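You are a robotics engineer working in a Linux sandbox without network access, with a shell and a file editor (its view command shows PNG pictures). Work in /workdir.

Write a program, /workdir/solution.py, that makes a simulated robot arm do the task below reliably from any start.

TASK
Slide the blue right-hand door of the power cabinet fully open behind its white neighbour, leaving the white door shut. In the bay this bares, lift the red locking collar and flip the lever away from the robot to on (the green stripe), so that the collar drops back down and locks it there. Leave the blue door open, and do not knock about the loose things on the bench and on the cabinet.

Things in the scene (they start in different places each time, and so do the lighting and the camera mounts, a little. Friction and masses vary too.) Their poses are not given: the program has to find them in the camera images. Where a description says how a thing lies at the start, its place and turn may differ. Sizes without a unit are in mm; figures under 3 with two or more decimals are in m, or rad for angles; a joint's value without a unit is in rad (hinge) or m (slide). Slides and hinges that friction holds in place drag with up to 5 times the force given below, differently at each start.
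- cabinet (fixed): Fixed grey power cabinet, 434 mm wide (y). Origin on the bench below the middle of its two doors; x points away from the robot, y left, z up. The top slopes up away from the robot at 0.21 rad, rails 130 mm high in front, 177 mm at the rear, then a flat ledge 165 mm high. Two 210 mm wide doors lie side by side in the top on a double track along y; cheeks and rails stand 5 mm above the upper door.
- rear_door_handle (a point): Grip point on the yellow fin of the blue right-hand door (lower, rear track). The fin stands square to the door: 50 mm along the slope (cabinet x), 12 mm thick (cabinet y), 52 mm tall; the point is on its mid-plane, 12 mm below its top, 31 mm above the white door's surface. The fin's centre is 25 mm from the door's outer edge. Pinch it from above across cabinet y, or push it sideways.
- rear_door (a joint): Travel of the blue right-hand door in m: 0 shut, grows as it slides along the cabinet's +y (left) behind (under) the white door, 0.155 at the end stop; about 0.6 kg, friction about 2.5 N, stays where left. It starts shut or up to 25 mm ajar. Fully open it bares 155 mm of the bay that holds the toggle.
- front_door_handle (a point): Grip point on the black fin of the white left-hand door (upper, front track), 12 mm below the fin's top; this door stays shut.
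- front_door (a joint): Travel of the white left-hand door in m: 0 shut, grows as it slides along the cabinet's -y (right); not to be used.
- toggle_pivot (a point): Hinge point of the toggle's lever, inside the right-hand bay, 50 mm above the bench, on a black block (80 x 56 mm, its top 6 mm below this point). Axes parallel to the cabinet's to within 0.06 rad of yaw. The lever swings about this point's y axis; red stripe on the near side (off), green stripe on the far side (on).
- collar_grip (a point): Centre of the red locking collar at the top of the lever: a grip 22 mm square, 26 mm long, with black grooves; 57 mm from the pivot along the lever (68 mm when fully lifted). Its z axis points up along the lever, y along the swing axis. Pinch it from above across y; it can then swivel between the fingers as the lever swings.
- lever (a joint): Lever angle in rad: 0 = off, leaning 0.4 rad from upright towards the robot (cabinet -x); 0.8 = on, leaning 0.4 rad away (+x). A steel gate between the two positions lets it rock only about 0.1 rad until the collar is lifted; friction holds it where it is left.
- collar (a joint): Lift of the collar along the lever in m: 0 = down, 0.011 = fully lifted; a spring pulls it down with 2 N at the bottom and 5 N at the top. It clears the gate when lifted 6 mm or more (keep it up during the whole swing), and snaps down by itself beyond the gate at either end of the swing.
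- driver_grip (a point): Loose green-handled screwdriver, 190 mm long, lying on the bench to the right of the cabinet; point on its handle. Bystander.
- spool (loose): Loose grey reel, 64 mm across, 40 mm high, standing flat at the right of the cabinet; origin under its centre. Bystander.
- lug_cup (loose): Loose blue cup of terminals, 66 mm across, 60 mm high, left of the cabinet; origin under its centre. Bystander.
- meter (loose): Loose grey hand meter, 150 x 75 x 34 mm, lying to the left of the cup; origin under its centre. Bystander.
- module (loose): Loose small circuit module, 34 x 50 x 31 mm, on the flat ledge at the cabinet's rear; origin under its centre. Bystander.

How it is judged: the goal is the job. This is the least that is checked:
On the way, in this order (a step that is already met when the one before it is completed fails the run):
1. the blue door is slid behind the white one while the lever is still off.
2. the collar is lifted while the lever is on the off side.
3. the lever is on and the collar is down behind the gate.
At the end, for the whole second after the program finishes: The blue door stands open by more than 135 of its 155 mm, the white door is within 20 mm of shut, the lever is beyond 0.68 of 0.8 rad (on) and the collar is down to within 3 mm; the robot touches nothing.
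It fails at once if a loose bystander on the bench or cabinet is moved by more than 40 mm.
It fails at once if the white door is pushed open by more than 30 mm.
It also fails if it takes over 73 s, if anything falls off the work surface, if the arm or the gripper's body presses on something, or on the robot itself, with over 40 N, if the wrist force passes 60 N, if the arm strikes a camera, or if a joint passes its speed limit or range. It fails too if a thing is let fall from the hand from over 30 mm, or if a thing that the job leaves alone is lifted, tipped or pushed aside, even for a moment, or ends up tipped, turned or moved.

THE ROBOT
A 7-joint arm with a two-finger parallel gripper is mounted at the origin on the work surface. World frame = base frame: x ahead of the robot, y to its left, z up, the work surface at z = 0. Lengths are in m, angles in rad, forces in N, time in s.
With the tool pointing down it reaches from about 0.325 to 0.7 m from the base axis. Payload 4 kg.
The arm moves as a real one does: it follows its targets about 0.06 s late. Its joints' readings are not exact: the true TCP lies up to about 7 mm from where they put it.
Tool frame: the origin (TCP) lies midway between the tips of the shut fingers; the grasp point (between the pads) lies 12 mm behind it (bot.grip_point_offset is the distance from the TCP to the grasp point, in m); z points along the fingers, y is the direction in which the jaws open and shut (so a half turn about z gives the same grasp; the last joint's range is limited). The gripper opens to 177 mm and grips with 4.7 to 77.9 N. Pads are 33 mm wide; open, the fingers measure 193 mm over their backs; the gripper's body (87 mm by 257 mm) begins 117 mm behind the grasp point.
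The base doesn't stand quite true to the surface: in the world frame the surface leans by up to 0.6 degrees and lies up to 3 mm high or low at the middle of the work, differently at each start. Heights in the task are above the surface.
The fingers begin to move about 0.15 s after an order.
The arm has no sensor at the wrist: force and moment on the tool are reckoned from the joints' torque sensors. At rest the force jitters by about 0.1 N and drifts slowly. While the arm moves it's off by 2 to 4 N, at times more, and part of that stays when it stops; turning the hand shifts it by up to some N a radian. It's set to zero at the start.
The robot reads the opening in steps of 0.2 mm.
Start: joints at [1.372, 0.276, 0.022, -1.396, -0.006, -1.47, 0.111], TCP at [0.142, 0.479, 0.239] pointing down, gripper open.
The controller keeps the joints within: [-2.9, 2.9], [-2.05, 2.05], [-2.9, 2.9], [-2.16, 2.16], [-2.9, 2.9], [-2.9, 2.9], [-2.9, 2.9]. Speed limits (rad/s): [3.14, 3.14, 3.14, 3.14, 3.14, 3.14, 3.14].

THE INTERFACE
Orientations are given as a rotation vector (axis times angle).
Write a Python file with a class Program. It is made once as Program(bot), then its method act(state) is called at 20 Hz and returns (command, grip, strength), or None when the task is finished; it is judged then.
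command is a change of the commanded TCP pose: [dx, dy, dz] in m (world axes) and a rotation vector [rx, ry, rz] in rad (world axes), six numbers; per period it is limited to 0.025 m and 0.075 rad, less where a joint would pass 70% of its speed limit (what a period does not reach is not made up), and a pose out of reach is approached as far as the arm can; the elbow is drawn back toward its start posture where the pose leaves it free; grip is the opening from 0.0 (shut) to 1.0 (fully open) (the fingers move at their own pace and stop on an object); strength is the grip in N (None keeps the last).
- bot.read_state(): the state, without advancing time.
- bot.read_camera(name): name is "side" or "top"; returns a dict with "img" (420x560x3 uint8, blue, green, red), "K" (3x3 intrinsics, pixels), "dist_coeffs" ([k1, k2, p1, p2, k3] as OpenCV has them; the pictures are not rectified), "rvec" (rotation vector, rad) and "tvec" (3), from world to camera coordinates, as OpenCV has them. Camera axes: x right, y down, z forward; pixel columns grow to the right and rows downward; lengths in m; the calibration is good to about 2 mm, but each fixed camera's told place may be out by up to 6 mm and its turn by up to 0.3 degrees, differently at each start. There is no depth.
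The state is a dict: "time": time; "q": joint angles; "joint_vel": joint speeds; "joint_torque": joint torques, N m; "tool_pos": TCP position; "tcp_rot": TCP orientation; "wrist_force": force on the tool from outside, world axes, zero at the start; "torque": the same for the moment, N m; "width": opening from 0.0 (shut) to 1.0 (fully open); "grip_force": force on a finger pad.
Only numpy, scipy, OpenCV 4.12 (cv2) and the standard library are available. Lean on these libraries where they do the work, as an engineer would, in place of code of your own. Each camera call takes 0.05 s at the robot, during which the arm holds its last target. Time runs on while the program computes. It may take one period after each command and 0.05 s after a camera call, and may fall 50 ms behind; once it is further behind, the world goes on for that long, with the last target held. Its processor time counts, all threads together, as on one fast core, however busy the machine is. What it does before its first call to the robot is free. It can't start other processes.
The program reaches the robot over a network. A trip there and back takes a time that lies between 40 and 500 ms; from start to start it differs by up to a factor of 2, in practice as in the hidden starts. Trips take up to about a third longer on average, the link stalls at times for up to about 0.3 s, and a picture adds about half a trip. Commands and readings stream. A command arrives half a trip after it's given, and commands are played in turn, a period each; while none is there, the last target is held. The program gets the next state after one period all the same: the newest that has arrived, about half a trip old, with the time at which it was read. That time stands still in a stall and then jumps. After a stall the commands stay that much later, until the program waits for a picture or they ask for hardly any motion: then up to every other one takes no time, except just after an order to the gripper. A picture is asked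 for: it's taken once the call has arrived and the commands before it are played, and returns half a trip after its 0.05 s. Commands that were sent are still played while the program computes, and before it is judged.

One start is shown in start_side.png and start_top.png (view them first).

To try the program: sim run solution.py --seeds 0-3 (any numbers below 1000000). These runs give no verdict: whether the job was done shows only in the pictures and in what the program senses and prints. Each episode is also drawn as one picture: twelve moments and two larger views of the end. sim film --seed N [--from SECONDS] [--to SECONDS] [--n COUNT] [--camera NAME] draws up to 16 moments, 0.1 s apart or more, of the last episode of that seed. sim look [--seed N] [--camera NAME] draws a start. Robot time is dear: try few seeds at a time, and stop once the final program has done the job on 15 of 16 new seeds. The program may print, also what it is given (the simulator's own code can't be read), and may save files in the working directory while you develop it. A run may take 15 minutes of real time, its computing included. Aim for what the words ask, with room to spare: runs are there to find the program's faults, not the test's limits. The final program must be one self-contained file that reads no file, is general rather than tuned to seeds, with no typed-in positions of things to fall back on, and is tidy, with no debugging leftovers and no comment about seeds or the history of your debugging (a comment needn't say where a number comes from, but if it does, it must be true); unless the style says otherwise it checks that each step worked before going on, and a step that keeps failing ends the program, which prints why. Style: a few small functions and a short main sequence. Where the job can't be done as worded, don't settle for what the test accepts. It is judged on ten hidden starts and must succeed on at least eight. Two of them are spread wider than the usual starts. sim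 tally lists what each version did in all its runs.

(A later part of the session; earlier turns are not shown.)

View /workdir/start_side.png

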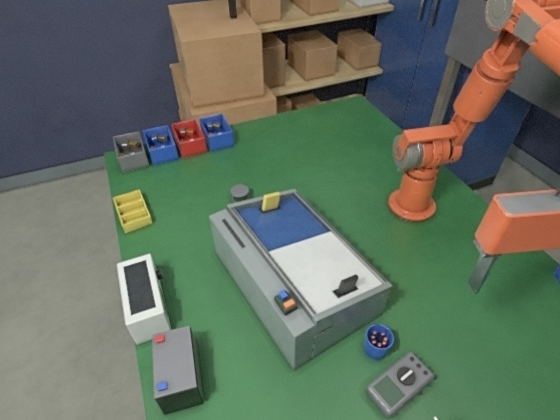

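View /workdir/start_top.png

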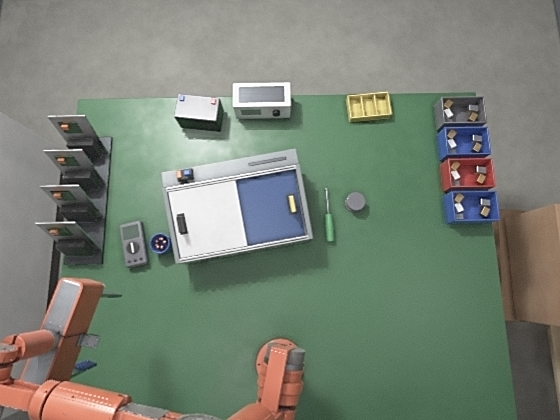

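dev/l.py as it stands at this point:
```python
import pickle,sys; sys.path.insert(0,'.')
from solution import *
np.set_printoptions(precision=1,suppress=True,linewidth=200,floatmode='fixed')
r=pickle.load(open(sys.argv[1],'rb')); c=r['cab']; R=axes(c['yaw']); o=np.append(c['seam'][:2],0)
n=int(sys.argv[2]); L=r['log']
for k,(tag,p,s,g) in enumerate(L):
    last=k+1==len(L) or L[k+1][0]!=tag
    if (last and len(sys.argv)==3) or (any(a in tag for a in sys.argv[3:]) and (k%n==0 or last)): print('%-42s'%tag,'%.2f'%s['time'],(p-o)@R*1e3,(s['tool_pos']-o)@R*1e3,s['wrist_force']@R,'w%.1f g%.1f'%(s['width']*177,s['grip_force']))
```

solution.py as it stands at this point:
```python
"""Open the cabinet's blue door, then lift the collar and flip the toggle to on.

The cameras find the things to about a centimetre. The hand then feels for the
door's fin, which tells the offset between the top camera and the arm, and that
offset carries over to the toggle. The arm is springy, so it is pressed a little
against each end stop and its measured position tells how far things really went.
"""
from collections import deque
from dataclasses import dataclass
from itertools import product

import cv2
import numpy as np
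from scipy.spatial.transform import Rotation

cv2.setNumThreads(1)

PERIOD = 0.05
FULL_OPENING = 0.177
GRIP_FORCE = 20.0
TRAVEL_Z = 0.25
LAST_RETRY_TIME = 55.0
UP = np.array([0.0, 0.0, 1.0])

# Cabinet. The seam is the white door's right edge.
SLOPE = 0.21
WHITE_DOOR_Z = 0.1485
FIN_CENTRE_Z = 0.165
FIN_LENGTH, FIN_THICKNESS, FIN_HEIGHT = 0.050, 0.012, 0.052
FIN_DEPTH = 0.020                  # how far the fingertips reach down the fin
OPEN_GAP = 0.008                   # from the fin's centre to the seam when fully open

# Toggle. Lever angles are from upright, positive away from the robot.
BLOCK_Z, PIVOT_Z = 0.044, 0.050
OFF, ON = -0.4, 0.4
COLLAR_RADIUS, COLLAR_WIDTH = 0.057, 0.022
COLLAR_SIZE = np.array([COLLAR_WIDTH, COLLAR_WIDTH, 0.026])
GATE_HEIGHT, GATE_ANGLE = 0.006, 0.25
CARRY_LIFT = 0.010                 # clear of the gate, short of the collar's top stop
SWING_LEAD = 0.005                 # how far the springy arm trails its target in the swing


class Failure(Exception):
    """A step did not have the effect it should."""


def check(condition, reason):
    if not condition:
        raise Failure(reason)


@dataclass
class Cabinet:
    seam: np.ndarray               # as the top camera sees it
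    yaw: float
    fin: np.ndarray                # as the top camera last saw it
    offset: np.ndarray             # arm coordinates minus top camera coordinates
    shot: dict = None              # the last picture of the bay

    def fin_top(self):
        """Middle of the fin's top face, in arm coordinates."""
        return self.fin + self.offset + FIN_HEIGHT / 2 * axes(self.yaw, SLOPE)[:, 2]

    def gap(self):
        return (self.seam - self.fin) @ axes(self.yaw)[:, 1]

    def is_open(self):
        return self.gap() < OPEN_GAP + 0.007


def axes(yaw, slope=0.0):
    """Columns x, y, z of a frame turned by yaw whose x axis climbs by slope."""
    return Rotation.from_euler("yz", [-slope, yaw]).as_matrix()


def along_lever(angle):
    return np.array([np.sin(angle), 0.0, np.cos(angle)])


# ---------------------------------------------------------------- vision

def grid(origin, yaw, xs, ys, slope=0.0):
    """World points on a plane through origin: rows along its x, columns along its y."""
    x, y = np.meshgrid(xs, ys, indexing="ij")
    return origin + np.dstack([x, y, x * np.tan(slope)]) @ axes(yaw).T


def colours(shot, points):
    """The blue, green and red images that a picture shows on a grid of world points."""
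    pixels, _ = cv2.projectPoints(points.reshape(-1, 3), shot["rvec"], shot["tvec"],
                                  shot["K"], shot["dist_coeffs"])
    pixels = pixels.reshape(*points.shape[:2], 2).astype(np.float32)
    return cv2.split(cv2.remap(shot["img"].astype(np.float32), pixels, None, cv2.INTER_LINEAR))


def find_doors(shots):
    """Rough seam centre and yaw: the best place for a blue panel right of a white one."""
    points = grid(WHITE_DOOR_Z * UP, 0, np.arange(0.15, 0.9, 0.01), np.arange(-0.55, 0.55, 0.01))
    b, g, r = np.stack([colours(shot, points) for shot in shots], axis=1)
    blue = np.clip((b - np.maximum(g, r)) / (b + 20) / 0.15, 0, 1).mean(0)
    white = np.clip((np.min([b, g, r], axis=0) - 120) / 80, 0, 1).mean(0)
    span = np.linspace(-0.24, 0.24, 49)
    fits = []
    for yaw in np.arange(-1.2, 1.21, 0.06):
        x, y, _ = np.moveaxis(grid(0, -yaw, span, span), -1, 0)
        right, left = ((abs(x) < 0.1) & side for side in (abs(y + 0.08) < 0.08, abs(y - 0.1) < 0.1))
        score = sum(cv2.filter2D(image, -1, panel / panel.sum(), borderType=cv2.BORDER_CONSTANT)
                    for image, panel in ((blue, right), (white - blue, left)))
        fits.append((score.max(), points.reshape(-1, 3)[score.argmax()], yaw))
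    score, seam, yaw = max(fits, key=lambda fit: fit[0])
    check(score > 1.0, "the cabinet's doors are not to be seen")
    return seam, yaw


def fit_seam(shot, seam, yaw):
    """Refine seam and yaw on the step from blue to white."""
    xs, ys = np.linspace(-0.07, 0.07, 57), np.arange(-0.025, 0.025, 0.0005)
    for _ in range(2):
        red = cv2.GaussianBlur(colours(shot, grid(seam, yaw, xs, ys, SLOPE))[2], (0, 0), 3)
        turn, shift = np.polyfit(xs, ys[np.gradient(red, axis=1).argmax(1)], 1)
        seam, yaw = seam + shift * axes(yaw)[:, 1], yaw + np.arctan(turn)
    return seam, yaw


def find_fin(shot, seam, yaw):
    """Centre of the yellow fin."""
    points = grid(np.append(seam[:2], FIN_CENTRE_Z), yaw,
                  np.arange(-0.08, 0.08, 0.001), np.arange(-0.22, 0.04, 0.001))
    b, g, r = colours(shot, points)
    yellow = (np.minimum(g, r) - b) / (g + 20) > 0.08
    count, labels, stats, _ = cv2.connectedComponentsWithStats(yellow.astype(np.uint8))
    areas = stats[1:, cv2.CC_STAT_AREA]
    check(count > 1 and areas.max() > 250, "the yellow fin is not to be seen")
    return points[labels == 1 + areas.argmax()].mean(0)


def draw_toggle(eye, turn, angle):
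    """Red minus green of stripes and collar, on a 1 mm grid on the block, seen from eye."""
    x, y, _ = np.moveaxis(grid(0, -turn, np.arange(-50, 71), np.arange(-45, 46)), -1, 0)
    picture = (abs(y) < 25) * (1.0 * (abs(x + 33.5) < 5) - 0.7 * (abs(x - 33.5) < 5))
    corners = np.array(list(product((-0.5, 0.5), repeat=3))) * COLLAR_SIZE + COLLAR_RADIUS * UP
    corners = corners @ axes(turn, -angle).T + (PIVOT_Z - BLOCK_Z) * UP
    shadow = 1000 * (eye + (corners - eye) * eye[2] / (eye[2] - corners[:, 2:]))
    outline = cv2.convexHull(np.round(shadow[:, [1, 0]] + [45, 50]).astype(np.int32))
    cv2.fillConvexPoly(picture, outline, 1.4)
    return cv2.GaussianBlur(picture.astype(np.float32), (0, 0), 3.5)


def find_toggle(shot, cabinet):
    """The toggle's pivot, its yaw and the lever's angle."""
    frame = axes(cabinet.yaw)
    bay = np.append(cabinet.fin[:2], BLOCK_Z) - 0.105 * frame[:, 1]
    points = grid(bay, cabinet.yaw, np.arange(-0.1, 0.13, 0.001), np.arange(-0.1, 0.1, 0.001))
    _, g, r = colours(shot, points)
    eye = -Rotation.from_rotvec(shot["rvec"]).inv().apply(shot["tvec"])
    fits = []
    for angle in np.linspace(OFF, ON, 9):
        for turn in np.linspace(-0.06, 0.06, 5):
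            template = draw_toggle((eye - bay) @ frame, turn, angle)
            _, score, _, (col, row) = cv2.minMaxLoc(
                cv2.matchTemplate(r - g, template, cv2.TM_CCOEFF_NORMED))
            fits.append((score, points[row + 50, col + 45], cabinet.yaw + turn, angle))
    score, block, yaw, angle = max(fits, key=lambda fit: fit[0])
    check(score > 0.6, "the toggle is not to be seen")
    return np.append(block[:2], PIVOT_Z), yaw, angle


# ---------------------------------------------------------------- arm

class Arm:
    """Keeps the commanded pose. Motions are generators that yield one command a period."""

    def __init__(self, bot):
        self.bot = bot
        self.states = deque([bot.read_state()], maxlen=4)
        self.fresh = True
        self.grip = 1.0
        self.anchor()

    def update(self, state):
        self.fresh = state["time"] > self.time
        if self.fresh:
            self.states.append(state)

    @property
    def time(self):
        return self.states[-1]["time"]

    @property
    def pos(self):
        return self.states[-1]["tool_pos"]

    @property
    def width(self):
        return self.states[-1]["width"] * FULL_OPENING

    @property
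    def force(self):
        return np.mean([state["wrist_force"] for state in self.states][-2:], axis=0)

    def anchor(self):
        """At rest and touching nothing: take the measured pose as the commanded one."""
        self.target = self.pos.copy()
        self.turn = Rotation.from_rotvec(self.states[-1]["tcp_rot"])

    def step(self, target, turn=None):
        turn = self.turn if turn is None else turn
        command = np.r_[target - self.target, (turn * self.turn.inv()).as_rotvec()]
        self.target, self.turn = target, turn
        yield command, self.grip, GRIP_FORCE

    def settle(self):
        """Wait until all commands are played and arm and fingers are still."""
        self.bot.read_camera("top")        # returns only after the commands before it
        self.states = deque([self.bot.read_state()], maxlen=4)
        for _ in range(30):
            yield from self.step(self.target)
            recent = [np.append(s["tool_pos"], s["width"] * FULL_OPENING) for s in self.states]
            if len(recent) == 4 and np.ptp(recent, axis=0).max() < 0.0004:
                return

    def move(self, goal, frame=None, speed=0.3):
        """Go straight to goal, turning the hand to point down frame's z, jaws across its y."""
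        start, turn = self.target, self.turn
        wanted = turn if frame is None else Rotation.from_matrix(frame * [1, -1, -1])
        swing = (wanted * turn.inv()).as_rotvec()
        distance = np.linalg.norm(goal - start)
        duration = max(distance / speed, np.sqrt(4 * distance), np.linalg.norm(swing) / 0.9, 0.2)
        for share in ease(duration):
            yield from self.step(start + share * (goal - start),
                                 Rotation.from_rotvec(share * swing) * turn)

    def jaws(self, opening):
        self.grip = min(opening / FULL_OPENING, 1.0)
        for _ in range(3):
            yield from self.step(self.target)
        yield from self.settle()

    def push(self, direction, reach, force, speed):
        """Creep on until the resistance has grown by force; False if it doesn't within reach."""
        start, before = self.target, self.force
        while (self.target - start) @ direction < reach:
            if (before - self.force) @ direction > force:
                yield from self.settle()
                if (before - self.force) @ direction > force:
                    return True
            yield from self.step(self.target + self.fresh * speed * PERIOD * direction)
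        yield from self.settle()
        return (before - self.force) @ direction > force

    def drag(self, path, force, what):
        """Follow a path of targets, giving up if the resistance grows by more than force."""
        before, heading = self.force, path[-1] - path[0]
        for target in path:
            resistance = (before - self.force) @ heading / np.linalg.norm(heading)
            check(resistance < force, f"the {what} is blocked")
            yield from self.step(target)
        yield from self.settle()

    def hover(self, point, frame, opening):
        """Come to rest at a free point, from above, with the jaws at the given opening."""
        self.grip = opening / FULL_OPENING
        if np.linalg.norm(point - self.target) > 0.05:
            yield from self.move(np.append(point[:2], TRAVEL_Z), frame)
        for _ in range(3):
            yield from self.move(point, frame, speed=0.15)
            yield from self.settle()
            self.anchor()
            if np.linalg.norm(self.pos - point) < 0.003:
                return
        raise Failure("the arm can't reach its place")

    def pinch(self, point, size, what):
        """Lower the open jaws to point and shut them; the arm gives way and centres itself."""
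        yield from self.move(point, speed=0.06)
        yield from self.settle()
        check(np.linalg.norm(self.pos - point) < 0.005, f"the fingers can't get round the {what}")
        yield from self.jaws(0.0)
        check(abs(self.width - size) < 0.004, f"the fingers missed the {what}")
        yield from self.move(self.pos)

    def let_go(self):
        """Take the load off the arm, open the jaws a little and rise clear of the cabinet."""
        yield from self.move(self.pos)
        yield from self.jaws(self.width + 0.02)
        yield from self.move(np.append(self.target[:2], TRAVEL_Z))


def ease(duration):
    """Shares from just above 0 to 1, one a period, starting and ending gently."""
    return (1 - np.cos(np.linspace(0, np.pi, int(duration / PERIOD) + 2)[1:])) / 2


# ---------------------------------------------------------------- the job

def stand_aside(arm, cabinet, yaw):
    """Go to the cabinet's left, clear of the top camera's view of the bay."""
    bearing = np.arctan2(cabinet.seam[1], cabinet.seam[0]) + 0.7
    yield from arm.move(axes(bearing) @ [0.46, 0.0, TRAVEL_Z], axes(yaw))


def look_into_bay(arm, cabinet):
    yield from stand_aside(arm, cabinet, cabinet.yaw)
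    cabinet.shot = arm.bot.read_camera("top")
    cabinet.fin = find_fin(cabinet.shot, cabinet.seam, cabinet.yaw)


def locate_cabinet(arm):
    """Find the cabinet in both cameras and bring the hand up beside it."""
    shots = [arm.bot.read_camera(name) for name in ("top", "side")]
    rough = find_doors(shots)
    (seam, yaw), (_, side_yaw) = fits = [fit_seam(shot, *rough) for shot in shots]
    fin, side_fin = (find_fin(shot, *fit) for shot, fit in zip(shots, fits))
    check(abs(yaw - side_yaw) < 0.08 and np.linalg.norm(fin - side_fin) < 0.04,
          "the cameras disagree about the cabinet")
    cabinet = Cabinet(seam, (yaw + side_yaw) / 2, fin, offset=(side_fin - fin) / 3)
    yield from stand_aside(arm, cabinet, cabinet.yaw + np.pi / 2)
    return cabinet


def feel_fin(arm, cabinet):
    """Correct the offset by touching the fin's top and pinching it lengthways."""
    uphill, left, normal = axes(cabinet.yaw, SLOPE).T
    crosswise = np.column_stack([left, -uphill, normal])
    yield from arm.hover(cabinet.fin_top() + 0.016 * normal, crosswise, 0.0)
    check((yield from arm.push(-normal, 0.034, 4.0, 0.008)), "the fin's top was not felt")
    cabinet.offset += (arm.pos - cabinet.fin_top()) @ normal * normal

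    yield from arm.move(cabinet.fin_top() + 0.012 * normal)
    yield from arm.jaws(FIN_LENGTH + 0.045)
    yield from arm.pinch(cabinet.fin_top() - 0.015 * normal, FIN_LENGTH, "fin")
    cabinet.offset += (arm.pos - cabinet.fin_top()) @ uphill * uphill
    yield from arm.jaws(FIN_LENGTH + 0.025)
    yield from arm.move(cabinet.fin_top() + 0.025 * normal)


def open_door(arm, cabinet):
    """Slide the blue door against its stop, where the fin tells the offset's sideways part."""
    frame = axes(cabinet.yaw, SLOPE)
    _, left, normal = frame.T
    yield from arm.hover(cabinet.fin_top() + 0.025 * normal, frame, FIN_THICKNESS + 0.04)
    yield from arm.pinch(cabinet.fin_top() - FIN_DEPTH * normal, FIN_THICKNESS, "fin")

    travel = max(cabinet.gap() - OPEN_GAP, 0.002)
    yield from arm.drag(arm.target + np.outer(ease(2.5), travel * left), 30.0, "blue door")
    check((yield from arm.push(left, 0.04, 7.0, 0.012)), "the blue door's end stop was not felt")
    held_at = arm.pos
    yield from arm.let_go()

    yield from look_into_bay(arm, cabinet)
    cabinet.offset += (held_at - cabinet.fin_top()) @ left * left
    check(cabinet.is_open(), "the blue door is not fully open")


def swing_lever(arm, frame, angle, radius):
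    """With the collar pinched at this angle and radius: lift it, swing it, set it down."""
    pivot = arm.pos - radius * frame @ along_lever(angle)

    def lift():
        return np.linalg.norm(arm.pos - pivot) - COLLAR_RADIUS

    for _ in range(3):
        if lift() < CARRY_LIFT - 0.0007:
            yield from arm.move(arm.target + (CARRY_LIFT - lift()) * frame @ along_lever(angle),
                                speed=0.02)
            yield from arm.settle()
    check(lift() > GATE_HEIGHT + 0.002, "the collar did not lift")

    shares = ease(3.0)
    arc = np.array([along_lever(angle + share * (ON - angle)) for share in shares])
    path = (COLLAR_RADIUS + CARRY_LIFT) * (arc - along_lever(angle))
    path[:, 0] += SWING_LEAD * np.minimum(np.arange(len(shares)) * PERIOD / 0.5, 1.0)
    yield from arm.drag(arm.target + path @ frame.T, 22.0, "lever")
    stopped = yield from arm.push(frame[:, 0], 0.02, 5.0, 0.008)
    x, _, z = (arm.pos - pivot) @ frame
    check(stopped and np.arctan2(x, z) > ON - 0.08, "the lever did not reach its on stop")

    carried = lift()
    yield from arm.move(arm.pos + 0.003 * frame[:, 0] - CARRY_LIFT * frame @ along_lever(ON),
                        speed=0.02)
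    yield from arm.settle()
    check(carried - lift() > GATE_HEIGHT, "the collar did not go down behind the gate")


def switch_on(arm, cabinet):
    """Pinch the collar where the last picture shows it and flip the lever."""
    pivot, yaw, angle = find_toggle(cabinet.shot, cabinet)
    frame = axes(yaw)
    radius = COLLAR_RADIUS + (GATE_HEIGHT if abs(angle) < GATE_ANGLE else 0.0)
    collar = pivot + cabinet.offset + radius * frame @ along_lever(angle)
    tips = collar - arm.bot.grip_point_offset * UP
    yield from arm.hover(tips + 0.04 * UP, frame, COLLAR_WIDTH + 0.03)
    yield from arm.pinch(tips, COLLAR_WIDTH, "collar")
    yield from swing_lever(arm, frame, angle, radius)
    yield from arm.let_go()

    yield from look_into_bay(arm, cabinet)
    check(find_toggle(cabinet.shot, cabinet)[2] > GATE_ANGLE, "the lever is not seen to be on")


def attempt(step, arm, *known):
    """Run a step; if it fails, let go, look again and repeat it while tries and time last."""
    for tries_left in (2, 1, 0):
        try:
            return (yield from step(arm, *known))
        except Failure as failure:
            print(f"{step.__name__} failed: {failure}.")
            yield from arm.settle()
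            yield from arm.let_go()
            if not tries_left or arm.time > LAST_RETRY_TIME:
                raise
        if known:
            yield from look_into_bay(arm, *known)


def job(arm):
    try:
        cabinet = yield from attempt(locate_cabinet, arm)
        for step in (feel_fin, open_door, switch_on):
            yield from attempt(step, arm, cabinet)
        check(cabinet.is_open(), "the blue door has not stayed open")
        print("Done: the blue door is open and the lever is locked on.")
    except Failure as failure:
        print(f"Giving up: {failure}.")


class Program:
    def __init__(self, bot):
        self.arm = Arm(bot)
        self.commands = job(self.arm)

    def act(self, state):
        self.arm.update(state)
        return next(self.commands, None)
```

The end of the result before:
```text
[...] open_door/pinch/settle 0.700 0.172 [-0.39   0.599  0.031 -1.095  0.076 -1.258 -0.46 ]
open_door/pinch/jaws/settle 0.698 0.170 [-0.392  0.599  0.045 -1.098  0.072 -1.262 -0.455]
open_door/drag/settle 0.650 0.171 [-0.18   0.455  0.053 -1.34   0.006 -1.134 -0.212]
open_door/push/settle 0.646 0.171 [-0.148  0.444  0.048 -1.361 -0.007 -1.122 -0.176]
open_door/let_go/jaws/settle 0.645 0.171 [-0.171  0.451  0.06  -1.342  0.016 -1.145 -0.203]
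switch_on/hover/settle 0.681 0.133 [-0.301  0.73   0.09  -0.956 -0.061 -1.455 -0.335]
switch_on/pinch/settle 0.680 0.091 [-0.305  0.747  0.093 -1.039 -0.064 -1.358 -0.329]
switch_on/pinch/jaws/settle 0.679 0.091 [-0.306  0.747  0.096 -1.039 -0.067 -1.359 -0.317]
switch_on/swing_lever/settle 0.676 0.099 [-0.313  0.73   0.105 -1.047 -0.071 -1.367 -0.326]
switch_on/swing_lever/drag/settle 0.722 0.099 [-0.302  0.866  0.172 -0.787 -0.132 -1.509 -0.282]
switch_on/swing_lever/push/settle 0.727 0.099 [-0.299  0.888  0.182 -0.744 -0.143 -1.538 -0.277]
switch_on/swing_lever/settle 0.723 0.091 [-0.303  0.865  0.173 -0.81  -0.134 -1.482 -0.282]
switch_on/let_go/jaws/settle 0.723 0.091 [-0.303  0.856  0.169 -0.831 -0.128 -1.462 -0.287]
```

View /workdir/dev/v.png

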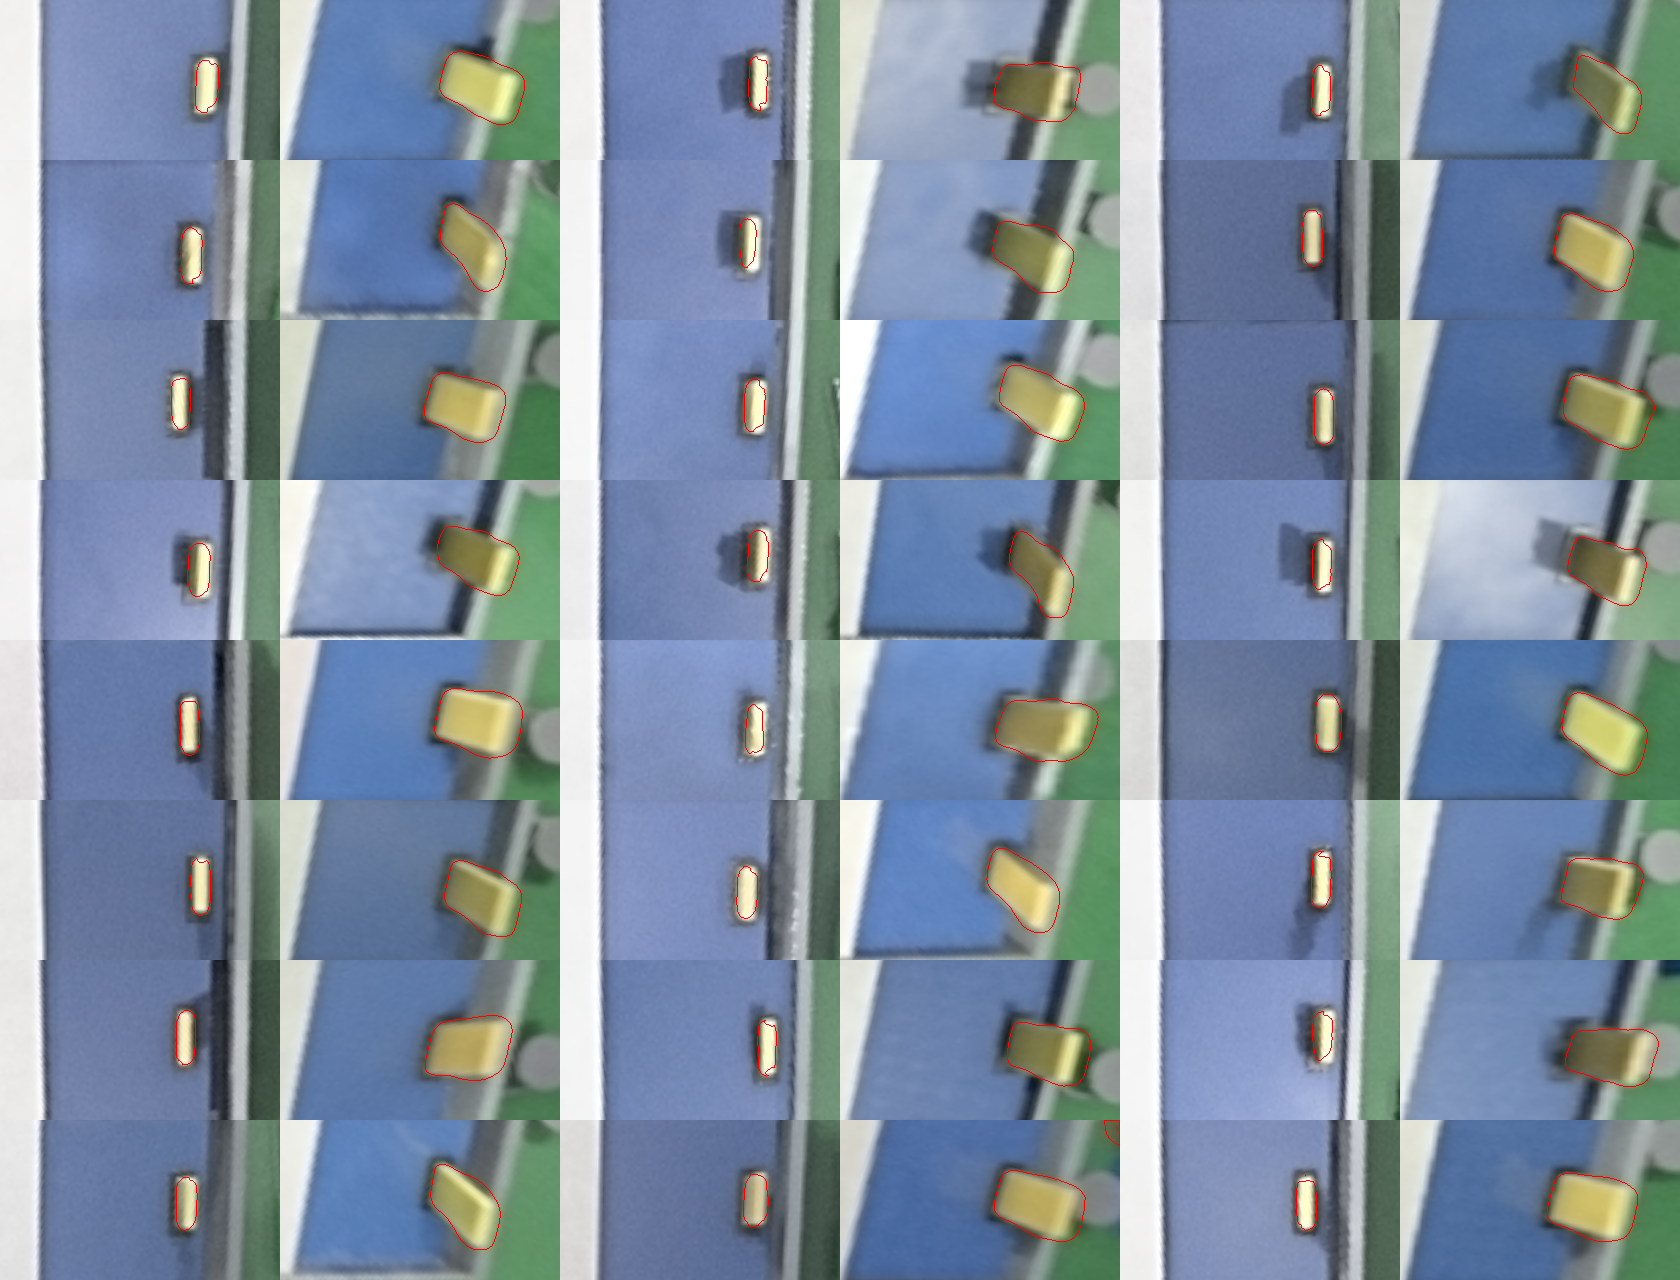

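```bash
cd /workdir; cat > dev/t3.py <<'E'
import pickle,sys,glob; sys.path.insert(0,'.')
from solution import *
d=pickle.load(open('dev/p0.pkl','rb'))
for n in('top','side'):
    out=[]
    for s in range(100,124):
        shot=dict(d[n],img=cv2.imread(f'dev/looks/{s}_{n}.png'))
        seam,yaw=fit_seam(shot,*find_doors([shot])); fin=find_fin(shot,seam,yaw)
        b,g,r=colours(shot,grid(seam,yaw,np.arange(-.06,.06,.002),np.arange(.02,.06,.002))); w=np.median((np.minimum(g, r) - b) / (g + 20))
        b,g,r=colours(shot,grid(fin,yaw,np.arange(-.02,.02,.002),np.arange(-.004,.004,.002))); f=np.median((np.minimum(g, r) - b) / (g + 20))
        out.append('%.3f/%.2f'%(w,f))
    print(n,*out)
E
python3 dev/t3.py
```

```text
top 0.004/0.19 0.007/0.16 -0.004/0.17 0.004/0.20 -0.002/0.17 -0.006/0.19 0.004/0.17 0.000/0.19 0.005/0.20 -0.003/0.20 -0.004/0.18 0.004/0.16 -0.004/0.19 0.000/0.17 0.005/0.24 0.008/0.20 0.000/0.17 -0.000/0.20 0.008/0.18 -0.003/0.17 0.000/0.16 0.000/0.21 0.004/0.20 0.003/0.17
side 0.048/0.40 0.053/0.34 0.024/0.28 0.037/0.37 0.008/0.35 0.015/0.40 0.058/0.40 0.000/0.36 0.046/0.39 0.034/0.41 0.029/0.33 0.032/0.33 0.026/0.39 0.027/0.35 0.018/0.41 0.038/0.37 0.041/0.37 0.013/0.37 0.033/0.38 0.024/0.38 0.021/0.30 0.025/0.37 0.043/0.39 0.042/0.40
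```

```bash
cd /workdir; python3 - <<'E'
s=open('solution.py').read()
def rep(a,b):
    global s
    assert s.count(a)==1,(s.count(a),a)
    s=s.replace(a,b)
rep('''def find_fin(shot, seam, yaw):
    """Centre of the yellow fin."""''','''def find_fin(shot, seam, yaw, least_yellow=0.08):
    """Centre of the yellow fin."""''')
rep("np.arange(-0.08, 0.08, 0.001), np.arange(-0.22, 0.04, 0.001))","np.arange(-0.065, 0.06, 0.001), np.arange(-0.22, 0.03, 0.001))")
rep("(g + 20) > 0.08","(g + 20) > least_yellow")
a=s.index('    shots = [arm.bot.read_camera(name)'); b=s.index("    yield from stand_aside(arm, cabinet, cabinet.yaw + np.pi / 2)")
s=s[:a]+'''    top, side = (arm.bot.read_camera(name) for name in ("top", "side"))
    seam, yaw = fit_seam(top, *find_doors([top, side]))
    _, side_yaw = fit_seam(side, seam, yaw)
    if abs(side_yaw - yaw) < 0.04:         # glare can hide the seam from the side camera
        yaw = (yaw + side_yaw) / 2
    fin, side_fin = find_fin(top, seam, yaw), find_fin(side, seam, yaw, least_yellow=0.15)
    check(np.linalg.norm(fin - side_fin) < 0.05, "the cameras disagree about the fin")
    cabinet = Cabinet(seam, yaw, fin, offset=(side_fin - fin) / 3)
'''+s[b:]
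rep('''        if np.linalg.norm(point - self.target) > 0.05:
''','''        if np.linalg.norm((point - self.target)[:2]) > 0.05:
''')
rep('''        check(abs(self.width - size) < 0.004, f"the fingers missed the {what}")
        yield from self.move(self.pos)
''','''        yield from self.move(self.pos)
        yield from self.settle()
        check(abs(self.width - size) < 0.003, f"the fingers missed the {what}")
''')
rep('''    def let_go(self):''','''    def let_go(self, frame=None):''')
rep('''        yield from self.move(np.append(self.target[:2], TRAVEL_Z))
''','''        yield from self.move(np.append(self.target[:2], TRAVEL_Z), frame)
''')
rep('''    frame = axes(yaw)
    radius''','''    frame, leaning = axes(yaw), axes(yaw, SLOPE)       # leaning, the hand reaches further
    radius''')
rep('''    yield from arm.hover(tips + 0.04 * UP''','''    yield from arm.move(np.append(tips[:2], TRAVEL_Z), leaning)
    yield from arm.hover(tips + 0.04 * UP''')
rep('''    yield from swing_lever(arm, frame, angle, radius)
    yield from arm.let_go()''','''    yield from swing_lever(arm, frame, angle, radius)
    yield from arm.let_go(leaning)''')
rep("LAST_RETRY_TIME = 55.0","LAST_RETRY_TIME = 49.0")
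open('solution.py','w').write(s)
E
cat > dev/sum.py <<'E'
import pickle,sys; sys.path.insert(0,'.')
from solution import *
for f in sys.argv[1:]:
    r=pickle.load(open(f,'rb')); c=r['cab']; R=axes(c['yaw']); L=r['log']
    def seg(t): return [l for l in L if t in l[0]]
    P=lambda l:l[2]['tool_pos']@R*1e3; F=lambda l:l[2]['wrist_force']@R
    pk=lambda t:max(np.linalg.norm(F(l)) for l in seg(t))
    d0,d1=P(seg('open_door/drag')[0]),P(seg('open_door/push')[-1])
    g=P(seg('switch_on/pinch/settle')[-1]); pv=g-57*along_lever(-.4)
    pre=P([l for l in L if l[0]=='switch_on/pinch/jaws'][-1])
    pol=lambda l:(np.hypot(*(P(l)-pv)[[0,2]])-57,np.arctan2(*(P(l)-pv)[[0,2]]))
    sw=np.array([pol(l) for l in seg('swing_lever/drag')]); mid=sw[abs(sw[:,1])<0.3,0]
    e=pol(seg('swing_lever/push')[-1]); dn=pol(seg('switch_on/let_go/move')[0])
    q=np.array([l[2]['q'] for l in L])
    print(f[-11:-4],'door %.0f yawerr %.3f | collar dy %.1f lift %.1f..%.1f end %.1f/%.2f down %.1f/%.2f | peaks fin %.0f door %.0f lever %.0f | q4 %.2f..%.2f q7 %.2f'%(d1[1]-d0[1],-(d1[0]-d0[0])/(d1[1]-d0[1]),g[1]-pre[1],mid.min(),mid.max(),*e,*dn,pk('feel_fin'),pk('open_door'),pk('switch_on'),q[:,3].min(),q[:,3].max(),abs(q[:,6]).max()))
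E
mkdir -p dev/old; mv dev/r_*.pkl dev/old; cat solution.py dev/tail.py > dev/run.py; sim run dev/run.py --seeds 101,111,118,122; python3 dev/sum.py dev/r_*.pkl
```

```text
seed 101: ran (51.2 s, 0.61 s of it while the program computed)
  peaks (forces smoothed over 0.04 s; joint_speed as a share of its limit): {'wrist_N': 25.06, 'joint_speed': 0.45}
  printed:
    cab [ 0.5508 -0.0074  0.1485] -0.300 [ 0.4983 -0.1512  0.165 ] [-0.0007 -0.004   0.    ]
    toggle [ 0.    -0.101 -0.115] 0.00 -0.40 gap 0.0061 offset [ 0.0046  0.002  -0.001 ]
    toggle [ 0.003 -0.102 -0.115] -0.03 0.40 gap 0.0061 offset [ 0.0046  0.002  -0.001 ]
    Done: the blue door is open and the lever is locked on.
    /workdir/dev/r_2430906.pkl
seed 111: ran (50.36 s, 0.57 s of it while the program computed)
  peaks (forces smoothed over 0.04 s; joint_speed as a share of its limit): {'wrist_N': 20.52, 'joint_speed': 0.44}
  printed:
    cab [0.5096 0.0236 0.1485] -0.038 [ 0.4961 -0.1372  0.165 ] [ 0.0007 -0.0008  0.    ]
    toggle [ 0.013 -0.12  -0.115] 0.00 -0.40 gap 0.0062 offset [0.003  0.0108 0.003 ]
    toggle [ 0.014 -0.118 -0.115] 0.00 0.40 gap 0.0062 offset [0.003  0.0108 0.003 ]
    Done: the blue door is open and the lever is locked on.
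    /workdir/dev/r_2431003.pkl
seed 118: ran (52.24 s, 0.53 s of it while the program computed)
  peaks (forces smoothed over 0.04 s; joint_speed as a share of its limit): {'wrist_N': 35.78, 'joint_speed': 0.45}
  printed:
    cab [ 0.5355 -0.0066  0.1485] -0.528 [ 0.4605 -0.1299  0.165 ] [ 0.0012 -0.0005  0.    ]
    toggle [ 0.006 -0.119 -0.115] 0.06 -0.40 gap 0.0075 offset [ 0.0054  0.0012 -0.001 ]
    toggle [ 0.008 -0.119 -0.115] 0.03 0.40 gap 0.0075 offset [ 0.0054  0.0012 -0.001 ]
    Done: the blue door is open and the lever is locked on.
    /workdir/dev/r_2431114.pkl
seed 122: ran (48.74 s, 0.55 s of it while the program computed)
  peaks (forces smoothed over 0.04 s; joint_speed as a share of its limit): {'wrist_N': 23.98, 'joint_speed': 0.47}
  printed:
    cab [ 0.5497 -0.1253  0.1485] -0.037 [ 0.533  -0.2806  0.165 ] [ 0.0006 -0.0051 -0.    ]
    toggle [ 0.016 -0.109 -0.115] -0.06 -0.40 gap 0.0087 offset [0.0123 0.0052 0.0009]
    toggle [ 0.018 -0.108 -0.115] -0.06 0.40 gap 0.0087 offset [0.0123 0.0052 0.0009]
    Done: the blue door is open and the lever is locked on.
    /workdir/dev/r_2431294.pkl
seed 101 drawn, picture: /workdir/pics/film_10_101.png
seed 111 drawn, picture: /workdir/pics/film_10_111.png
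seed 118 drawn, picture: /workdir/pics/film_10_118.png
seed 122 drawn, picture: /workdir/pics/film_10_122.png
4 run
2430906 door 148 yawerr 0.014 | collar dy 1.9 lift 7.7..9.2 end 9.5/0.47 down 2.3/0.47 | peaks fin 23 door 25 lever 19 | q4 -1.71..-1.40 q7 1.52
2431003 door 157 yawerr 0.008 | collar dy 2.7 lift 8.5..9.3 end 10.2/0.47 down 1.6/0.47 | peaks fin 20 door 20 lever 21 | q4 -1.77..-1.40 q7 1.82
2431114 door 139 yawerr 0.014 | collar dy 2.1 lift 9.4..10.7 end 10.9/0.45 down 1.9/0.44 | peaks fin 23 door 34 lever 14 | q4 -1.81..-1.40 q7 1.36
2431294 door 153 yawerr 0.007 | collar dy 1.0 lift 9.7..11.7 end 12.0/0.46 down 2.4/0.46 | peaks fin 27 door 23 lever 18 | q4 -1.61..-1.17 q7 2.09
```

```bash
cd /workdir; cat > dev/prof.py <<'E'
import pickle,sys; sys.path.insert(0,'.')
from solution import *
np.set_printoptions(precision=1,suppress=True,linewidth=200,floatmode='fixed')
for f in sys.argv[1:]:
    r=pickle.load(open(f,'rb')); c=r['cab']; R=axes(c['yaw']); L=r['log']
    seg=lambda t:[l for l in L if t in l[0]]
    P=lambda l:l[2]['tool_pos']@R*1e3; F=lambda l:l[2]['wrist_force']@R
    g=P(seg('switch_on/pinch')[-1]); pv=g-57*along_lever(-.4); f0=F(seg('switch_on/pinch/move')[0])*0+F(seg('switch_on/hover')[-1])
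    S=seg('swing_lever/drag')+seg('swing_lever/push')
    a=np.array([np.arctan2(*(P(l)-pv)[[0,2]]) for l in S]); li=np.array([np.hypot(*(P(l)-pv)[[0,2]])-57 for l in S])
    fr=np.array([(F(l)-f0)@along_lever(x) for l,x in zip(S,a)]); ft=np.array([(F(l)-f0)@along_lever(x+np.pi/2) for l,x in zip(S,a)])
    A=np.arange(-.4,.41,.1); a=np.maximum.accumulate(a)
    (n,t),(n,s)=r['shots'][:2]; seam,y=fit_seam(t,c['seam'],c['yaw']); ys=fit_seam(s,seam,y)[1]
    d=P(seg('open_door/push')[-1])-P(seg('open_door/drag')[0]); tr=c['yaw']-d[0]/d[1]
    print(f,'yaw %.2f top err %.3f side err %.3f'%(tr,y-tr,ys-tr),'\n lift',np.interp(A,a,li),'\n Fr  ',np.interp(A,a,fr),'\n Ft  ',np.interp(A,a,ft))
E
python3 dev/prof.py dev/r_*.pkl dev/old/r_237*; python3 dev/l.py dev/r_2431114.pkl 6 open_door/drag open_door/push open_door/pinch
```

```text
dev/r_2430906.pkl yaw -0.29 top err -0.007 side err -0.018 
 lift [10.2  9.3  8.9  8.6  8.3  8.1  7.8  7.7  8.7] 
 Fr   [-5.7 -3.6 -2.5 -5.0 -4.9 -3.0 -3.0 -4.8 -3.7] 
 Ft   [ 2.2 -6.5 -6.5 -6.5 -4.1 -5.7 -5.6 -6.0 -5.2]
dev/r_2431003.pkl yaw -0.03 top err -0.010 side err -0.005 
 lift [9.5 9.3 9.2 9.1 9.0 8.8 8.6 8.5 9.0] 
 Fr   [-5.9 -4.3 -7.9 -4.9 -4.0 -5.2 -3.7 -4.6 -5.5] 
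 Ft   [ 1.2 -6.2 -6.0 -5.4 -7.1 -4.1 -4.8 -4.2 -4.4]
dev/r_2431114.pkl yaw -0.51 top err -0.014 side err -0.014 
 lift [10.2 10.7 10.5 10.3 10.1  9.8  9.6  9.4 10.5] 
 Fr   [-7.1 -5.2 -4.3 -5.5 -5.0 -5.9 -5.6 -5.0 -5.8] 
 Ft   [-0.7 -5.3 -3.8 -6.4 -5.5 -4.0 -3.7 -4.1 -4.0]
dev/r_2431294.pkl yaw -0.03 top err -0.007 side err -0.007 
 lift [10.4 10.1  9.7  9.9 10.4 10.9 11.3 11.8 12.2] 
 Fr   [-6.9 -5.2 -5.4 -5.9 -5.7 -7.1 -4.6 -6.1 -7.3] 
 Ft   [-3.5 -7.4 -7.4 -6.4 -6.7 -6.6 -5.0 -5.6 -7.2]
dev/old/r_2377885.pkl yaw 0.08 top err -0.000 side err 0.000 
 lift [10.4  8.4  8.4  8.5  8.6  8.5  8.6  8.6  9.3] 
 Fr   [-5.8 -2.9 -3.8 -4.4 -3.9 -3.8 -4.4 -3.3 -2.6] 
 Ft   [ 2.2 -7.9 -7.5 -5.9 -7.1 -7.5 -6.3 -8.2 -8.7]
dev/old/r_2379080.pkl yaw 0.59 top err -0.008 side err -0.001 
 lift [10.4  9.8  9.8  9.8  9.8  9.8  9.8  9.8 10.0] 
 Fr   [-5.1 -5.6 -5.8 -4.5 -5.2 -4.9 -4.4 -3.7 -6.9] 
 Ft   [ 0.3 -8.1 -7.6 -7.7 -5.4 -5.4 -5.5 -6.2 -6.8]
open_door/pinch/move                       17.64 [  -6.7 -143.8  200.4] [  -9.5 -144.6  213.9] [ 1.3 -1.1  0.3] w52.0 g0.0
open_door/pinch/move                       17.94 [  -1.3 -144.0  176.3] [  -6.5 -143.8  208.5] [-0.3 -0.1  0.5] w52.0 g0.0
open_door/pinch/move                       18.13 [   0.1 -144.0  169.8] [  -4.0 -144.2  192.2] [ 0.3 -1.8  2.2] w52.0 g0.0
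open_door/pinch/settle                     18.73 [   0.1 -144.0  169.8] [   0.5 -144.4  169.6] [-1.6 -0.7 -1.0] w52.0 g0.0
open_door/pinch/settle                     18.78 [   0.1 -144.0  169.8] [   0.5 -144.4  169.6] [-1.7 -0.7 -1.0] w52.0 g0.0
open_door/pinch/jaws                       18.93 [   0.1 -144.0  169.8] [   0.5 -144.4  169.6] [-0.9 -1.0 -0.5] w52.0 g0.0
open_door/pinch/jaws/settle                19.52 [   0.1 -144.0  169.8] [   0.4 -142.3  169.1] [ 1.4  6.1 -1.4] w12.5 g1.4
open_door/pinch/jaws/settle                19.67 [   0.1 -144.0  169.8] [   0.4 -142.9  169.1] [ 1.7  0.2 -1.8] w11.9 g20.0
open_door/pinch/move                       19.82 [   0.3 -143.3  169.3] [   0.4 -142.9  169.1] [ 1.8  1.2 -1.6] w11.9 g20.0
open_door/pinch/move                       19.91 [   0.4 -142.9  169.1] [   0.4 -142.9  169.1] [ 1.5  1.3 -1.9] w11.9 g20.1
open_door/pinch/settle                     20.57 [   0.4 -142.9  169.1] [   0.4 -142.9  169.0] [0.3 1.3 0.3] w12.1 g20.2
open_door/drag                             20.62 [   0.4 -142.7  169.1] [   0.4 -143.0  169.0] [0.2 1.4 0.3] w12.1 g20.2
open_door/drag                             20.92 [   0.4 -136.6  169.1] [   0.4 -143.3  169.0] [-2.8  0.6  2.9] w12.1 g20.2
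open_door/drag                             21.22 [   0.4 -122.2  169.1] [   0.4 -143.3  169.0] [-6.4 -4.8  3.0] w12.1 g20.3
open_door/drag                             21.52 [   0.4 -101.3  169.1] [   0.4 -140.6  168.9] [-4.1 -7.3  6.3] w12.5 g20.6
open_door/drag                             21.81 [  0.4 -76.8 169.1] [   0.1 -121.4  169.0] [-7.7 -5.7 10.2] w12.5 g20.5
open_door/drag                             22.12 [  0.4 -52.1 169.1] [ -0.3 -95.7 169.0] [-7.2 -6.8  9.9] w12.5 g20.4
open_door/drag                             22.42 [  0.4 -30.4 169.1] [ -0.8 -66.4 169.1] [-8.6 -6.6 11.1] w12.3 g20.2
open_door/drag                             22.72 [  0.4 -14.7 169.1] [ -1.1 -43.9 169.2] [-10.5  -6.0  13.1] w12.3 g20.2
open_door/drag                             23.02 [  0.4  -7.1 169.1] [ -1.5 -25.5 169.2] [-12.6  -4.9  12.4] w12.3 g20.2
open_door/drag                             23.12 [  0.4  -6.6 169.1] [ -1.5 -20.9 169.2] [-13.5  -4.6  11.9] w12.3 g20.2
open_door/drag/settle                      23.77 [  0.4  -6.6 169.1] [ -1.7 -11.6 169.3] [-10.8  -5.6  12.4] w12.3 g20.2
open_door/push                             23.82 [  0.4  -6.0 169.1] [ -1.7 -11.6 169.3] [-10.9  -5.6  12.3] w12.3 g20.2
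open_door/push                             24.12 [  0.4  -2.4 169.1] [ -1.7 -11.2 169.3] [-9.7 -5.5 12.7] w12.3 g20.1
open_door/push                             24.42 [  0.4   1.2 169.1] [ -1.8  -7.8 169.3] [-10.2  -6.8  11.1] w12.3 g20.1
open_door/push                             24.72 [  0.4   4.8 169.1] [ -1.8  -4.2 169.3] [-11.4  -6.1  10.9] w12.3 g20.1
open_door/push                             25.02 [  0.4   8.4 169.1] [ -1.8  -3.7 169.2] [-13.0  -9.0  13.1] w12.3 g20.2
open_door/push                             25.32 [  0.4  12.0 169.1] [ -1.7  -3.8 169.2] [-16.0  -9.4  15.4] w12.5 g20.3
open_door/push                             25.62 [  0.4  15.6 169.1] [ -1.7  -3.8 169.1] [-18.3 -11.8  18.1] w12.7 g20.2
open_door/push                             25.66 [  0.4  16.2 169.1] [ -1.7  -3.8 169.0] [-18.6 -12.1  18.7] w12.7 g20.2
open_door/push/settle                      26.32 [  0.4  16.2 169.1] [ -1.6  -3.8 168.9] [-19.8 -16.9  20.9] w12.9 g20.1
```

```bash
cd /workdir; python3 - <<'E'
s=open('solution.py').read()
def rep(a,b):
    global s
    assert s.count(a)==1,(s.count(a),a)
    s=s.replace(a,b)
rep("SWING_LEAD = 0.005                 # how far the springy arm trails its target in the swing",
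    "SWING_LEAD = np.array([0.005, 0.0, 0.0013])    # makes up for the arm's give in the swing")
rep('''    shares = ease(3.0)
    arc = np.array([along_lever(angle + share * (ON - angle)) for share in shares])
    path = (COLLAR_RADIUS + CARRY_LIFT) * (arc - along_lever(angle))
    path[:, 0] += SWING_LEAD * np.minimum(np.arange(len(shares)) * PERIOD / 0.5, 1.0)
''','''    arc = np.array([along_lever(angle + share * (ON - angle)) for share in ease(3.0)])
    ramp = np.minimum(np.linspace(0, 6, len(arc)), 1.0)
    path = (COLLAR_RADIUS + CARRY_LIFT) * (arc - along_lever(angle)) + np.outer(ramp, SWING_LEAD)
''')
rep('''30.0, "blue door")
''','''30.0, "blue door")
    yield from arm.move(arm.pos + (arm.target - arm.pos) @ left * left)    # sheds any side load
    yield from arm.settle()
''')
open('solution.py','w').write(s)
t=open('dev/tail.py').read()
a=s.replace('''    arc = np.array([along''','''    if not _n:
        _n.append(1); yield from arm.move(arm.target-0.008*frame@along_lever(angle),speed=0.02)
    arc = np.array([along''')+'\n_n=[]\n'+t
open('dev/fault_gate.py','w').write(a)
b=s.replace('''    yield from arm.drag(arm.target + path @''','''    if not _n:
        _n.append(1); yield from arm.drag(arm.target + path[:30] @ frame.T, 22.0, "lever"); raise Failure("injected")
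    yield from arm.drag(arm.target + path @''')+'\n_n=[]\n'+t
open('dev/fault_mid.py','w').write(b)
E
mv dev/r_*.pkl dev/old; sim run dev/fault_gate.py --seeds 118; sim run dev/fault_mid.py --seeds 6;  for f in dev/r_*.pkl; do python3 dev/l.py $f 2 | grep -v feel_fin| grep -E "settle|look"; done
```

```text
seed 118: ran (66.78 s, 0.81 s of it while the program computed)
  peaks (forces smoothed over 0.04 s; joint_speed as a share of its limit): {'wrist_N': 41.93, 'joint_speed': 0.45}
  printed:
    cab [ 0.5355 -0.0066  0.1485] -0.528 [ 0.4605 -0.1299  0.165 ] [ 0.0012 -0.0005  0.    ]
    toggle [ 0.006 -0.119 -0.115] 0.06 -0.40 gap 0.0075 offset [ 0.0054  0.0012 -0.0011]
    switch_on failed: the lever is blocked.
    toggle [ 0.008 -0.119 -0.115] 0.03 -0.40 gap 0.0074 offset [ 0.0054  0.0012 -0.0011]
    toggle [ 0.008 -0.119 -0.115] 0.03 0.40 gap 0.0075 offset [ 0.0054  0.0012 -0.0011]
    Done: the blue door is open and the lever is locked on.
    /workdir/dev/r_2444785.pkl
seed 118 drawn, picture: /workdir/pics/film_11_118.png
1 run
seed 6: ran (62.59 s, 0.47 s of it while the program computed)
  peaks (forces smoothed over 0.04 s; joint_speed as a share of its limit): {'wrist_N': 24.7, 'joint_speed': 0.48}
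  printed:
    cab [ 0.64   -0.1174  0.1485] 0.077 [ 0.6409 -0.2707  0.165 ] [-0.0009 -0.0012 -0.    ]
    toggle [ 0.019 -0.105 -0.115] 0.03 -0.40 gap 0.0075 offset [0.0054 0.0049 0.0008]
    switch_on failed: injected.
    toggle [ 0.02  -0.108 -0.115] -0.06 0.00 gap 0.0074 offset [0.0054 0.0049 0.0008]
    toggle [ 0.02  -0.106 -0.115] -0.03 0.40 gap 0.0074 offset [0.0054 0.0049 0.0008]
    Done: the blue door is open and the lever is locked on.
    /workdir/dev/r_2452427.pkl
seed 6 drawn, picture: /workdir/pics/film_12_6.png
1 run
open_door/hover/settle                     17.27 [  -9.2 -144.0  213.8] [  -9.9 -143.7  213.9] [ 0.5 -3.0  0.3] w52.0 g0.0
open_door/pinch/settle                     18.72 [   0.1 -144.0  169.8] [   0.5 -144.4  169.7] [-1.7  0.3 -0.6] w52.0 g0.0
open_door/pinch/jaws/settle                19.59 [   0.1 -144.0  169.8] [   0.4 -142.8  169.2] [ 2.4 -0.5 -1.0] w11.9 g20.0
open_door/pinch/settle                     20.49 [   0.4 -142.8  169.2] [   0.5 -143.2  169.2] [-1.4 -0.2  0.3] w12.1 g20.2
open_door/drag/settle                      23.69 [  0.4  -6.5 169.2] [ -1.7 -10.0 169.5] [-9.4 -5.8  7.2] w12.3 g20.1
open_door/settle                           24.58 [ -1.7  -6.5 169.5] [ -1.7  -9.4 169.6] [-3.4 -7.1  0.1] w12.1 g20.1
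open_door/push/settle                      26.98 [ -1.7  14.5 169.5] [ -1.6  -3.7 169.2] [-16.0 -18.9  16.0] w12.7 g20.1
open_door/let_go/jaws/settle               28.32 [ -1.6  -3.7 169.2] [ -0.4  -3.0 169.2] [ 0.1 -2.1  2.8] w32.7 g0.0
open_door/look_into_bay/stand_aside/move   30.12 [-305.9  167.3  250.0] [-230.0  123.5  250.7] [-1.3 -1.8  1.0] w32.7 g0.0
switch_on/hover/settle                     34.62 [ -15.3 -124.0  129.9] [ -15.1 -124.1  129.7] [ 2.8 -0.8 -0.1] w52.0 g0.0
switch_on/pinch/settle                     35.97 [ -15.3 -124.0   89.9] [ -15.2 -124.3   90.1] [ 1.2 -1.3  0.6] w52.0 g0.0
switch_on/pinch/jaws/settle                36.80 [ -15.3 -124.0   89.9] [ -15.6 -122.2   89.3] [1.5 3.2 4.2] w22.0 g20.0
switch_on/pinch/settle                     37.68 [ -15.6 -122.2   89.3] [ -15.6 -122.2   89.3] [-1.0  3.7  1.3] w22.0 g20.0
switch_on/swing_lever/settle               38.87 [ -19.5 -122.4   98.5] [ -19.3 -122.5   98.1] [ 3.3  5.5 -4.8] w22.0 g20.0
settle                                     41.42 [  13.9 -120.4   97.7] [ -10.8 -122.0   92.9] [-38.8   6.0  14.2] w22.0 g20.1
let_go/jaws/settle                         42.97 [ -10.8 -122.0   92.9] [ -10.6 -122.2   93.2] [ 3.3  0.2 -0.9] w42.0 g0.0
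look_into_bay/stand_aside/move             45.17 [-305.9  167.3  250.0] [-252.6  113.0  251.2] [-1.1 -0.5 -0.7] w42.0 g0.0
switch_on/hover/settle                     48.62 [ -13.4 -123.3  129.9] [ -11.7 -122.6  130.2] [ 1.4 -0.6 -1.8] w52.0 g0.0
switch_on/pinch/settle                     49.96 [ -13.4 -123.3   89.9] [ -15.0 -124.3   89.9] [ 1.2 -0.6  0.2] w52.0 g0.0
switch_on/pinch/jaws/settle                50.79 [ -13.4 -123.3   89.9] [ -15.4 -122.0   89.1] [-2.6  4.8  4.0] w22.2 g19.9
switch_on/pinch/settle                     51.67 [ -15.4 -122.0   89.2] [ -15.8 -122.0   89.1] [ 2.2  4.2 -0.0] w22.4 g19.8
switch_on/swing_lever/settle               52.87 [ -19.3 -122.1   98.4] [ -19.1 -122.2   97.6] [ 4.4  3.7 -4.8] w22.4 g19.8
switch_on/swing_lever/settle               53.75 [ -19.6 -122.2   99.2] [ -19.3 -122.2   98.5] [ 2.9  3.3 -5.6] w22.4 g19.8
switch_on/swing_lever/drag/settle          57.44 [  37.6 -120.4  100.5] [  26.5 -120.1   98.6] [-6.1  4.8 -0.5] w22.2 g19.9
switch_on/swing_lever/push/settle          59.23 [  46.8 -120.2  100.5] [  31.9 -119.9   97.8] [-14.0   3.8  -0.3] w22.2 g19.9
switch_on/swing_lever/settle               60.87 [  31.0 -119.9   88.6] [  26.8 -119.9   89.0] [-1.7  4.9  5.8] w22.2 g19.9
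switch_on/let_go/jaws/settle               62.25 [  26.8 -119.9   89.0] [  24.3 -121.1   88.6] [ 0.3 -1.8 -1.1] w42.2 g0.0
switch_on/look_into_bay/stand_aside/move   64.60 [-305.9  167.3  250.0] [-251.1  118.7  251.3] [-1.4  0.7  0.3] w42.2 g0.0
open_door/hover/settle                     17.34 [ -15.8 -154.1  215.7] [ -15.8 -154.0  215.6] [ 0.5 -1.7 -0.1] w52.0 g0.0
open_door/pinch/settle                     18.69 [  -6.4 -154.1  171.7] [  -6.4 -154.2  171.8] [-0.0 -2.6  1.5] w52.0 g0.0
open_door/pinch/jaws/settle                19.43 [  -6.4 -154.1  171.7] [  -5.6 -148.3  170.0] [-4.0  5.2  9.3] w11.9 g20.0
open_door/pinch/settle                     20.14 [  -5.6 -148.3  170.1] [  -5.5 -148.3  170.0] [-1.3 -1.2 10.9] w11.9 g20.0
open_door/drag/settle                      23.17 [ -5.6  -3.4 170.1] [ -5.6 -17.5 170.5] [  2.3 -13.7   3.2] w12.1 g20.3
open_door/settle                           23.90 [ -5.6  -3.4 170.5] [ -5.6 -17.4 170.5] [  2.3 -14.0   3.1] w12.1 g20.3
open_door/push/settle                      26.38 [ -5.6  20.6 170.5] [ -5.6  -3.0 170.6] [  8.7 -24.8  -5.6] w12.3 g20.4
open_door/let_go/jaws/settle               27.46 [ -5.5  -3.0 170.6] [ -6.3  -2.5 170.4] [ 1.4 -2.6  2.4] w32.3 g0.0
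open_door/look_into_bay/stand_aside/move   29.51 [-213.2  362.9  250.0] [-191.8  328.9  251.8] [ 0.9 -1.5  1.0] w32.3 g0.0
switch_on/hover/settle                     33.15 [  -7.5 -108.6  131.8] [  -6.6 -107.9  131.3] [ 0.2 -1.9 -1.9] w52.0 g0.0
switch_on/pinch/settle                     34.33 [  -7.5 -108.6   91.8] [  -8.3 -109.4   92.7] [ 2.7 -2.3  0.5] w52.0 g0.0
switch_on/pinch/jaws/settle                35.01 [  -7.5 -108.6   91.8] [  -8.8 -107.8   91.7] [-0.1 -0.7  1.5] w22.2 g20.0
switch_on/pinch/settle                     35.74 [  -8.8 -107.8   91.7] [  -8.9 -107.8   91.5] [0.1 2.5 6.8] w22.4 g20.0
switch_on/swing_lever/settle               36.72 [ -12.7 -107.9  100.9] [ -12.7 -107.9  100.8] [ 6.1  1.1 -4.5] w22.4 g20.0
switch_on/swing_lever/drag/settle          38.69 [  17.7 -107.0  107.5] [  11.6 -107.8  108.0] [-7.2  5.2 -4.6] w22.4 g20.0
settle                                     39.17 [  17.7 -107.0  107.5] [  11.6 -107.8  108.0] [-8.5  5.1 -4.2] w22.4 g20.0
let_go/jaws/settle                         40.30 [  11.6 -107.8  108.0] [  10.6 -113.3  109.5] [-0.6 -0.4  1.2] w42.4 g0.0
look_into_bay/stand_aside/move             42.84 [-213.2  362.9  250.0] [-199.1  331.7  251.5] [ 1.2 -2.1  0.0] w42.4 g0.0
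switch_on/hover/settle                     46.56 [  15.5 -110.9  142.3] [  15.2 -111.4  142.1] [-0.1 -2.5 -0.2] w52.0 g0.0
switch_on/pinch/settle                     47.84 [  15.5 -110.9  102.3] [  14.7 -111.5  103.3] [ 0.8 -2.7  1.8] w52.0 g0.0
switch_on/pinch/jaws/settle                48.57 [  15.5 -110.9  102.3] [  14.4 -108.2  102.4] [-3.9  3.0  4.3] w22.4 g20.0
switch_on/pinch/settle                     49.29 [  14.4 -108.1  102.4] [  13.9 -107.9  102.2] [-0.5  0.5  7.1] w22.4 g20.0
switch_on/swing_lever/settle               50.46 [  14.4 -108.1  106.4] [  13.7 -107.7  106.6] [ 2.2 -1.1 -5.7] w22.4 g20.0
switch_on/swing_lever/drag/settle          53.99 [  45.5 -109.9  102.4] [  41.9 -109.2  105.5] [-6.7  2.7  1.0] w22.2 g20.0
switch_on/swing_lever/push/settle          55.92 [  57.0 -110.6  102.4] [  48.2 -109.5  103.2] [-15.7   3.6  -5.2] w22.2 g20.0
switch_on/swing_lever/settle               57.06 [  47.3 -109.5   94.0] [  44.3 -109.0   95.3] [-7.2  1.1  0.8] w22.2 g20.0
switch_on/let_go/jaws/settle               58.12 [  44.3 -109.0   95.3] [  45.3 -111.1   96.6] [-0.1 -2.0  1.1] w42.2 g0.0
switch_on/look_into_bay/stand_aside/move   60.73 [-213.2  362.9  250.0] [-196.6  333.7  252.5] [-1.3 -1.1  0.9] w42.2 g0.0
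```

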